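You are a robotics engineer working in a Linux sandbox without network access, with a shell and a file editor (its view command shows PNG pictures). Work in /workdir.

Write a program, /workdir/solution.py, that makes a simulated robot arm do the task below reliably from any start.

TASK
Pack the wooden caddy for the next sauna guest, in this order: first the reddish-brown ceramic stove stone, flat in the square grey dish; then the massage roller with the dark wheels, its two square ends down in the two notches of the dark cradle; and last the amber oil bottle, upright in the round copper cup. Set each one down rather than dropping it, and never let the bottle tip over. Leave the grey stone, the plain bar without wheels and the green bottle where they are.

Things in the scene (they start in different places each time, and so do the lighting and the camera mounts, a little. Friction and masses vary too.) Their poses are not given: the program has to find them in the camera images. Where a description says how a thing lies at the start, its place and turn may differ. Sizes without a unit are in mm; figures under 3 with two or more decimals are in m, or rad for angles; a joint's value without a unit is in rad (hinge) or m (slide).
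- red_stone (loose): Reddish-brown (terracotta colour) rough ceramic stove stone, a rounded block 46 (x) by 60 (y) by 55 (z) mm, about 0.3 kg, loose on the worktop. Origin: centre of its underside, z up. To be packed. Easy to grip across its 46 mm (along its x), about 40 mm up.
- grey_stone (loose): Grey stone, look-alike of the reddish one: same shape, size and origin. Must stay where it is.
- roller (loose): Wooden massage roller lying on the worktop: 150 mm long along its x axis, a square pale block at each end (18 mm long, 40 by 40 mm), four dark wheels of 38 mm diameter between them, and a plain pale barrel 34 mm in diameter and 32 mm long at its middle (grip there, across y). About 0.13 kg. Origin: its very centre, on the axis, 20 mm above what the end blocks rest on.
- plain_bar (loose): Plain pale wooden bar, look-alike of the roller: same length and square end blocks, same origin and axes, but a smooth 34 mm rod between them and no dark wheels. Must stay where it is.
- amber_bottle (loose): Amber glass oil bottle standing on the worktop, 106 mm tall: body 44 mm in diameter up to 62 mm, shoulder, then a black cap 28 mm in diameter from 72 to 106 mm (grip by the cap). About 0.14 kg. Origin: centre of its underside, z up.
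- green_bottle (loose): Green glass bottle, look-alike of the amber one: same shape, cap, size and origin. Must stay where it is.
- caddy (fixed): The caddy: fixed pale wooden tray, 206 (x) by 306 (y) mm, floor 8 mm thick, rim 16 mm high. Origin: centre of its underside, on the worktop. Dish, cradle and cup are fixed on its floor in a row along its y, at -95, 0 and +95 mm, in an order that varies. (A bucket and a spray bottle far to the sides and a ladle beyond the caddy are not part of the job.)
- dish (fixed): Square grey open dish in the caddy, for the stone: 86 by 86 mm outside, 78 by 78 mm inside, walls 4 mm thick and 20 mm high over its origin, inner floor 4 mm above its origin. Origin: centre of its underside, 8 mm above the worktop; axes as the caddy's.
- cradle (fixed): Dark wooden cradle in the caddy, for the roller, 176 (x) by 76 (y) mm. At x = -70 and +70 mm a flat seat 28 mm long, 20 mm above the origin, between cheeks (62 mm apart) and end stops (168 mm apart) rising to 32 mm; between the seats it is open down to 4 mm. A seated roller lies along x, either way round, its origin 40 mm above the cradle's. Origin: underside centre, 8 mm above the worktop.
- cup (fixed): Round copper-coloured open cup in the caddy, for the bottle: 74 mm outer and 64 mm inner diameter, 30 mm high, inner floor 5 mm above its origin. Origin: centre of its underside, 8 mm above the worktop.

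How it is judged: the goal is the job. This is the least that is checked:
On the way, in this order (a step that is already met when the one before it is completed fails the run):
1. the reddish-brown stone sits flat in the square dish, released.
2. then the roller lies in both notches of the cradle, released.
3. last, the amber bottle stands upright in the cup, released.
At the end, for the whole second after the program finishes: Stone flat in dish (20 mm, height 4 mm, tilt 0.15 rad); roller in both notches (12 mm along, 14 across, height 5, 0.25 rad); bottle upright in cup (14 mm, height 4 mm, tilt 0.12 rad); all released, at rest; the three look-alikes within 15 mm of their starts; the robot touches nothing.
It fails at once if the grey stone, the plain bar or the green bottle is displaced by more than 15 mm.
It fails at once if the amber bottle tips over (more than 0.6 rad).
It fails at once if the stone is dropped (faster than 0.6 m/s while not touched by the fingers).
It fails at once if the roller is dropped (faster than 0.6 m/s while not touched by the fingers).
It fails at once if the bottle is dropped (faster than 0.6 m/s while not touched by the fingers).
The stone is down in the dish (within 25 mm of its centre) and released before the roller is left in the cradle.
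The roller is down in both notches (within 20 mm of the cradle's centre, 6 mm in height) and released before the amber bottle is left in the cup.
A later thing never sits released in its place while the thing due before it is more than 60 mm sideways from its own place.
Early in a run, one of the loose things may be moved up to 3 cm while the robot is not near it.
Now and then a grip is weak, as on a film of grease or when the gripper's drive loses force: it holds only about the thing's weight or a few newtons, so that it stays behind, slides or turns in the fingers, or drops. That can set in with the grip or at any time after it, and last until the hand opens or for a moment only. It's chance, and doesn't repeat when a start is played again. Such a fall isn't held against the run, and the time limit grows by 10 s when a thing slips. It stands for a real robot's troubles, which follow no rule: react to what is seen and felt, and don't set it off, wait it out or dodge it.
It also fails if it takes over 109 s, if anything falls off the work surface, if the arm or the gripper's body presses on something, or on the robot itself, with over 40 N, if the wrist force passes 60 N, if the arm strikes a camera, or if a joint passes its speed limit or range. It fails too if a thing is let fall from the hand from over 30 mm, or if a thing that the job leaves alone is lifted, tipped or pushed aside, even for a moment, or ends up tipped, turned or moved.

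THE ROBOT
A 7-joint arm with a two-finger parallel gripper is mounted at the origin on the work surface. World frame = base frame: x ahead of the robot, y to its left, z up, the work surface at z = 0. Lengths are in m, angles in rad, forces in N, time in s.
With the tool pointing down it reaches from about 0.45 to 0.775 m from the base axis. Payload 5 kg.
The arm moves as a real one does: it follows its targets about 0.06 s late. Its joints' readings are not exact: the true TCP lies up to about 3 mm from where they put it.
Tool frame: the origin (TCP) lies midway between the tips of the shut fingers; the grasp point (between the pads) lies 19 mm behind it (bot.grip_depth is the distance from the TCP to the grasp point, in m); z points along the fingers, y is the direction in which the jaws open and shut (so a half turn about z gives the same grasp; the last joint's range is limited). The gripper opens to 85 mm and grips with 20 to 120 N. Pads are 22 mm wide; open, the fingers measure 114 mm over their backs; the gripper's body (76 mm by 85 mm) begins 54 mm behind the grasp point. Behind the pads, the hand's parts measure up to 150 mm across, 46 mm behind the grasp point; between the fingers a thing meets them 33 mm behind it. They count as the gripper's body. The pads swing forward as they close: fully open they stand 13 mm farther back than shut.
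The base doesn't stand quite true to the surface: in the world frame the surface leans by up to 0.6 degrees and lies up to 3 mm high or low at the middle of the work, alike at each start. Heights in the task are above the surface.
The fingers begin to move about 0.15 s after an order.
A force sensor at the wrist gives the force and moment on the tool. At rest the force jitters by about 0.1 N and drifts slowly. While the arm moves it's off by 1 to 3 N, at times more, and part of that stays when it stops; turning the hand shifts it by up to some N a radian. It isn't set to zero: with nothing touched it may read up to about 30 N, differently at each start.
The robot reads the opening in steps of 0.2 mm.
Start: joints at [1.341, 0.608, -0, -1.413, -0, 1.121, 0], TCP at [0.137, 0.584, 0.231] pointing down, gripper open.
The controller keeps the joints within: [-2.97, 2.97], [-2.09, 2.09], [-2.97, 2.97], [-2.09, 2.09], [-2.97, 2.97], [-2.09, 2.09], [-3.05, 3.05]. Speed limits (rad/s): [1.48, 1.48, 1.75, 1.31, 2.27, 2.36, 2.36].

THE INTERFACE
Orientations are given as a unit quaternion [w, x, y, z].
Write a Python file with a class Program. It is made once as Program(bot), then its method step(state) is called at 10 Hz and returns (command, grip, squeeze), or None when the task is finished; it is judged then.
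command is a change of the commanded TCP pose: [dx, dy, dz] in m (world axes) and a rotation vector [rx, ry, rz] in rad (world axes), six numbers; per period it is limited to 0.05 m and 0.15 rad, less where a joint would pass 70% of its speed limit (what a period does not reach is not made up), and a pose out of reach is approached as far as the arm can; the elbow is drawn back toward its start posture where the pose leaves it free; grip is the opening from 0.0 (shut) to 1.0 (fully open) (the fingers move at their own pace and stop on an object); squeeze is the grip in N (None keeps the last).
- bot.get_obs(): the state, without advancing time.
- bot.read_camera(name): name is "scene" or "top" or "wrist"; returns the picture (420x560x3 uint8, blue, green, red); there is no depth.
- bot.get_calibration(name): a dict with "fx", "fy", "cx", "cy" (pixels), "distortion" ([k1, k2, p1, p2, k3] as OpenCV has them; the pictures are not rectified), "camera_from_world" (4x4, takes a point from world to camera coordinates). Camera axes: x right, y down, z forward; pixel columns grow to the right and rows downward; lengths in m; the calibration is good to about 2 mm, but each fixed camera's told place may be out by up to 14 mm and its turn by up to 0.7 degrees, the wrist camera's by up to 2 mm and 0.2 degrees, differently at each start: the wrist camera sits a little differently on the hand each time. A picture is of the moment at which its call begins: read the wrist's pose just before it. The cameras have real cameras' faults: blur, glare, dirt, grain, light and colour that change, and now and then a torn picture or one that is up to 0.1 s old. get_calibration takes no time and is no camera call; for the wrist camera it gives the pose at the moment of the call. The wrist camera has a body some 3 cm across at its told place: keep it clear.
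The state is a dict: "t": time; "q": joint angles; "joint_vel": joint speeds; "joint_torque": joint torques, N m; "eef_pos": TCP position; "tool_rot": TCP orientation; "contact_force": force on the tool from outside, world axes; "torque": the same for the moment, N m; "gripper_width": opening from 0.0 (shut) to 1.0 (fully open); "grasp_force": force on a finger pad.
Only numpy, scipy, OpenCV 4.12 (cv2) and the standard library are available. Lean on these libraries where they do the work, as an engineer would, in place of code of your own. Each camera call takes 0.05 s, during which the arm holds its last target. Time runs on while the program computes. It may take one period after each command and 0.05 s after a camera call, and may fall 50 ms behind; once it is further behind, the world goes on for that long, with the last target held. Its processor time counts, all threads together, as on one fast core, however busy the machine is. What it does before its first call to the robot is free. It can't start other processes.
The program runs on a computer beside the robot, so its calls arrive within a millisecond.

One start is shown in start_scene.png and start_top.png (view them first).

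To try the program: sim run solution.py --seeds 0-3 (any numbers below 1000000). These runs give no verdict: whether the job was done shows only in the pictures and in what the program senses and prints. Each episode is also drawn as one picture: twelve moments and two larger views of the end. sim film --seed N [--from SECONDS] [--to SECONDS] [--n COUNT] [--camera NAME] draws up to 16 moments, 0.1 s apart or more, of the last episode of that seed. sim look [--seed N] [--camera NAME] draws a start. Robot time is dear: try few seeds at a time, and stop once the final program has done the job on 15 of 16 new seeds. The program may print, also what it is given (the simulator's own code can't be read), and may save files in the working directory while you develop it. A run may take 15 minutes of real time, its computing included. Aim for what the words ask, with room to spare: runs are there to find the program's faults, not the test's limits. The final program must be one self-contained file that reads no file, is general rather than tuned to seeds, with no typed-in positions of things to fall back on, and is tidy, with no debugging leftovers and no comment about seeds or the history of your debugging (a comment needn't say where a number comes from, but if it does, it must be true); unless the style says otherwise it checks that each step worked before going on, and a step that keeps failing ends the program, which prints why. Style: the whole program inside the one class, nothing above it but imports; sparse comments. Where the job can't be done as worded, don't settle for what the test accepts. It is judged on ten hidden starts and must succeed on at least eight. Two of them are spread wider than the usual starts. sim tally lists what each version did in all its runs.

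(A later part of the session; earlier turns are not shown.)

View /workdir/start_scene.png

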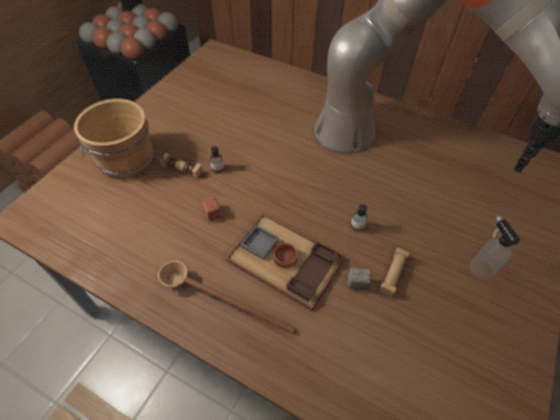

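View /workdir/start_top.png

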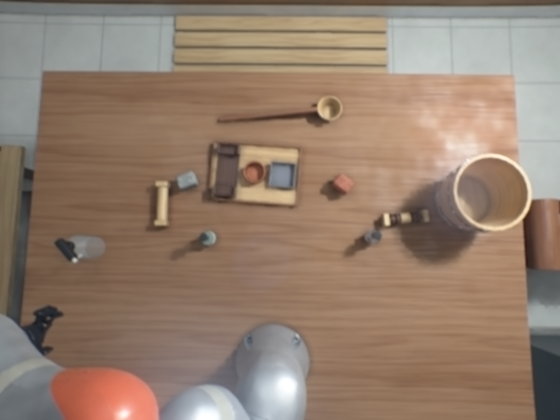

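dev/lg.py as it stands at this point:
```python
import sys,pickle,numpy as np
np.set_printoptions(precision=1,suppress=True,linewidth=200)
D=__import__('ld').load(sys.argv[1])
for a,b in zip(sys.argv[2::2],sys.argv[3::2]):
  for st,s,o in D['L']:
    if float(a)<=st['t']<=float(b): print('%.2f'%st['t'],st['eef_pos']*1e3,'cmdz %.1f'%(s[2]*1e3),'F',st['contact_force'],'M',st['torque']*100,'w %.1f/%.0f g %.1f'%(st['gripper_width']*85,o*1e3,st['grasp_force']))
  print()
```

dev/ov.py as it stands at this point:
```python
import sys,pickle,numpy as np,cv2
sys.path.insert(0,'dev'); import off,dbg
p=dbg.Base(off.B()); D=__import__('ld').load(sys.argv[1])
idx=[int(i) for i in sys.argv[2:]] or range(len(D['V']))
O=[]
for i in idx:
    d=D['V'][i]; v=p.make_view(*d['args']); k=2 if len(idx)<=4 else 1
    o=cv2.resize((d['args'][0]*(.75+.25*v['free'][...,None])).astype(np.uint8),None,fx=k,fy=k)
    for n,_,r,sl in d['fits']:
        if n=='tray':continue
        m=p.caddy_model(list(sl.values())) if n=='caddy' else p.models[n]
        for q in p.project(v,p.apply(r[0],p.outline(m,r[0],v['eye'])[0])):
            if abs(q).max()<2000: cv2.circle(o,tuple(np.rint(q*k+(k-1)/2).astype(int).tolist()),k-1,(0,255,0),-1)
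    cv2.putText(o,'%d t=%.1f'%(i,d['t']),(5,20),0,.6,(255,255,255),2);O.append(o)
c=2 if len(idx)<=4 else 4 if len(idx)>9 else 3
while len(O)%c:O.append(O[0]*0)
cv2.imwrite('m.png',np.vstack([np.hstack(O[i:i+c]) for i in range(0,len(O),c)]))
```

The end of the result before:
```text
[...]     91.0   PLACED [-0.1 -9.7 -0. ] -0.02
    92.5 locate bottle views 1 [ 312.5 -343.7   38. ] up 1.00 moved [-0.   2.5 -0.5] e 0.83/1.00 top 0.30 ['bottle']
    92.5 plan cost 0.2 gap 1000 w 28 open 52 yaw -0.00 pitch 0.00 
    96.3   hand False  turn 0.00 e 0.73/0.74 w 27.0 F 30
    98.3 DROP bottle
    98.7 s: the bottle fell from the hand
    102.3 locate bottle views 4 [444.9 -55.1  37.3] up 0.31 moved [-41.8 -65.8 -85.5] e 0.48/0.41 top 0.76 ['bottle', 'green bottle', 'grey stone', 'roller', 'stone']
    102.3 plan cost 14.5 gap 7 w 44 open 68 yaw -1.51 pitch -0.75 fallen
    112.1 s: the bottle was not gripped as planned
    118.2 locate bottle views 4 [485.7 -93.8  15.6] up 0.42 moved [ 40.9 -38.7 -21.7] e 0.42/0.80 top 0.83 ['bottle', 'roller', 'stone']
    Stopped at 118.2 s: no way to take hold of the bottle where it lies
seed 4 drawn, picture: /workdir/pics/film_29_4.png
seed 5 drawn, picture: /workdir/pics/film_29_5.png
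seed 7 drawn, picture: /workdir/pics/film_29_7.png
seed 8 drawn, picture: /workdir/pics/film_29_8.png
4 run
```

```bash
cd /workdir; grep -A14 "26.4 plan" run.log | grep route; python3 dev/lg.py 220960428 35.5 37.6 | cut -c1-120; python3 dev/lg.py 220960619 38.5 40 | cut -c1-120; sim film --seed 5 --from 32 --to 38 --n 6; python3 dev/ov.py 220960428 11 12 13 14 15 17
```

View /workdir/m.png

```text
    33.7   route [54 54 54 51 50 46 43 42 42 42 43] 0.02s
    35.7   route [42 42 42 42 42 42 42 42 42 42 43] 0.02s
    38.3   route [66 66 66 66 66 66 65 65 65 65 65] 0.03s
    41.1   route [65 65 65 65 65 65 65 65 65 65 65] 0.03s
35.56 [631.3  53.3  73.8] cmdz 73.0 F [ 3.3 -8.8 13.1] M [  24.7 -114.2   50.1] w 58.8/0 g 35.2
35.66 [631.1  53.7  73.6] cmdz 73.0 F [  1.4 -10.3  -6.9] M [-60.5 -16.9  40.3] w 58.8/0 g 34.1
35.91 [629.9  53.4  72.6] cmdz 72.6 F [ 0.3 -9.9 -5.5] M [-58.3  27.6  43.7] w 58.8/0 g 34.2
36.01 [629.6  51.8  71.9] cmdz 71.7 F [  2.5 -10.4  -6. ] M [-71.6 -21.8  40.4] w 58.8/0 g 34.1
36.11 [628.7  48.9  70.7] cmdz 70.3 F [  2.7 -10.1  -6.1] M [-80.9 -20.7  40.6] w 58.8/0 g 34.1
36.21 [627.5  44.9  69. ] cmdz 68.3 F [  2.4 -10.8  -5.5] M [-92.2 -19.2  38.2] w 58.8/0 g 34.1
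36.31 [626.1  40.2  67. ] cmdz 66.3 F [  2.6 -10.1  -5.4] M [-106.   -18.1   37.9] w 58.8/0 g 34.1
36.41 [624.9  36.   65.2] cmdz 64.7 F [  2.9 -11.6  -6.1] M [-118.9  -18.    38.2] w 58.8/0 g 34.1
36.51 [624.   33.3  64.1] cmdz 64.1 F [  2.2 -11.2  -5.9] M [-128.   -22.2   38.4] w 58.8/0 g 34.1
36.61 [623.5  31.6  63.8] cmdz 63.9 F [  1.9 -11.5  -5.8] M [-129.6  -19.4   37.7] w 58.8/0 g 34.1
36.71 [623.4  31.2  63.7] cmdz 63.9 F [  2.  -11.2  -6.1] M [-129.3  -17.9   35.8] w 58.8/0 g 34.1
36.81 [623.4  31.4  63.7] cmdz 63.9 F [  2.1 -11.   -5.8] M [-129.2  -19.6   37.1] w 58.8/0 g 34.1
37.06 [623.5  31.4  62.5] cmdz 61.4 F [  2.  -10.7  -5.8] M [-130.5  -18.6   36.6] w 58.8/0 g 34.1
37.16 [623.4  31.4  59.9] cmdz 58.9 F [  2.1 -10.7  -6.1] M [-127.   -18.9   36. ] w 58.8/0 g 34.1
37.26 [623.4  31.5  57.4] cmdz 56.4 F [  0.4 -13.1   2.9] M [-115.7   -2.8   37.9] w 58.8/0 g 35.2
37.36 [623.5  31.3  57.2] cmdz 57.4 F [ -1.9 -12.8   5. ] M [-98.   66.7  61.9] w 58.8/0 g 35.3

38.50 [544.7  -0.6  53.7] cmdz 53.8 F [ 2.  -8.5 -1.6] M [-89.2   2.8   0.8] w 60.0/0 g 32.2
38.60 [544.7  -0.6  53.7] cmdz 53.8 F [ 2.2 -8.6 -1.5] M [-88.5   1.7   1.5] w 60.0/0 g 32.2
38.85 [544.5  -0.6  56.9] cmdz 59.9 F [ 2.5 -8.3 -1.6] M [-90.2   2.2   0.9] w 60.0/0 g 32.3
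38.95 [544.6  -0.6  66.4] cmdz 72.2 F [ 3.  -7.3 -0.4] M [-66.4 -42.6 -19.4] w 56.8/0 g 1.4
39.05 [545.   -0.6  72.5] cmdz 72.2 F [ 2.9 -8.6  1.6] M [-62.4  -2.5   0.3] w 41.7/0 g 0.0
39.15 [544.7  -0.6  72.3] cmdz 72.2 F [ 2.8 -8.4  0.9] M [-64.9   0.5   1.7] w 25.9/0 g 0.0
39.25 [544.7  -0.6  72.2] cmdz 72.2 F [ 2.7 -8.6  0.8] M [-64.   -0.4   0.5] w 9.9/76 g 0.0
39.35 [544.7  -0.6  72.2] cmdz 72.2 F [ 2.7 -8.5  0.7] M [-65.8   0.7   1.5] w 7.7/76 g 0.0
39.45 [544.7  -0.6  72.2] cmdz 72.2 F [ 2.8 -8.5  0.8] M [-65.2  -0.8   0.7] w 22.5/76 g 0.0
39.55 [544.7  -0.6  72.2] cmdz 72.2 F [ 2.7 -8.5  1. ] M [-64.5  -0.2  -0.1] w 37.5/76 g 0.0
39.65 [544.7  -0.6  72.2] cmdz 72.2 F [ 2.6 -8.6  0.9] M [-63.9  -0.3   1.1] w 52.3/76 g 0.0
39.75 [544.7  -0.6  72.2] cmdz 72.2 F [ 2.6 -8.6  0.9] M [-63.7  -0.1   0.3] w 66.8/76 g 0.0
39.85 [544.7  -0.6  72.2] cmdz 72.2 F [ 2.7 -8.6  0.9] M [-63.8   0.    1.7] w 76.1/76 g 0.0
39.95 [544.6  -0.6  73.8] cmdz 75.2 F [ 2.4 -8.4  1.4] M [-64.7  -0.3   0.6] w 76.2/76 g 0.0

picture: /workdir/pics/part_0_5.png
```

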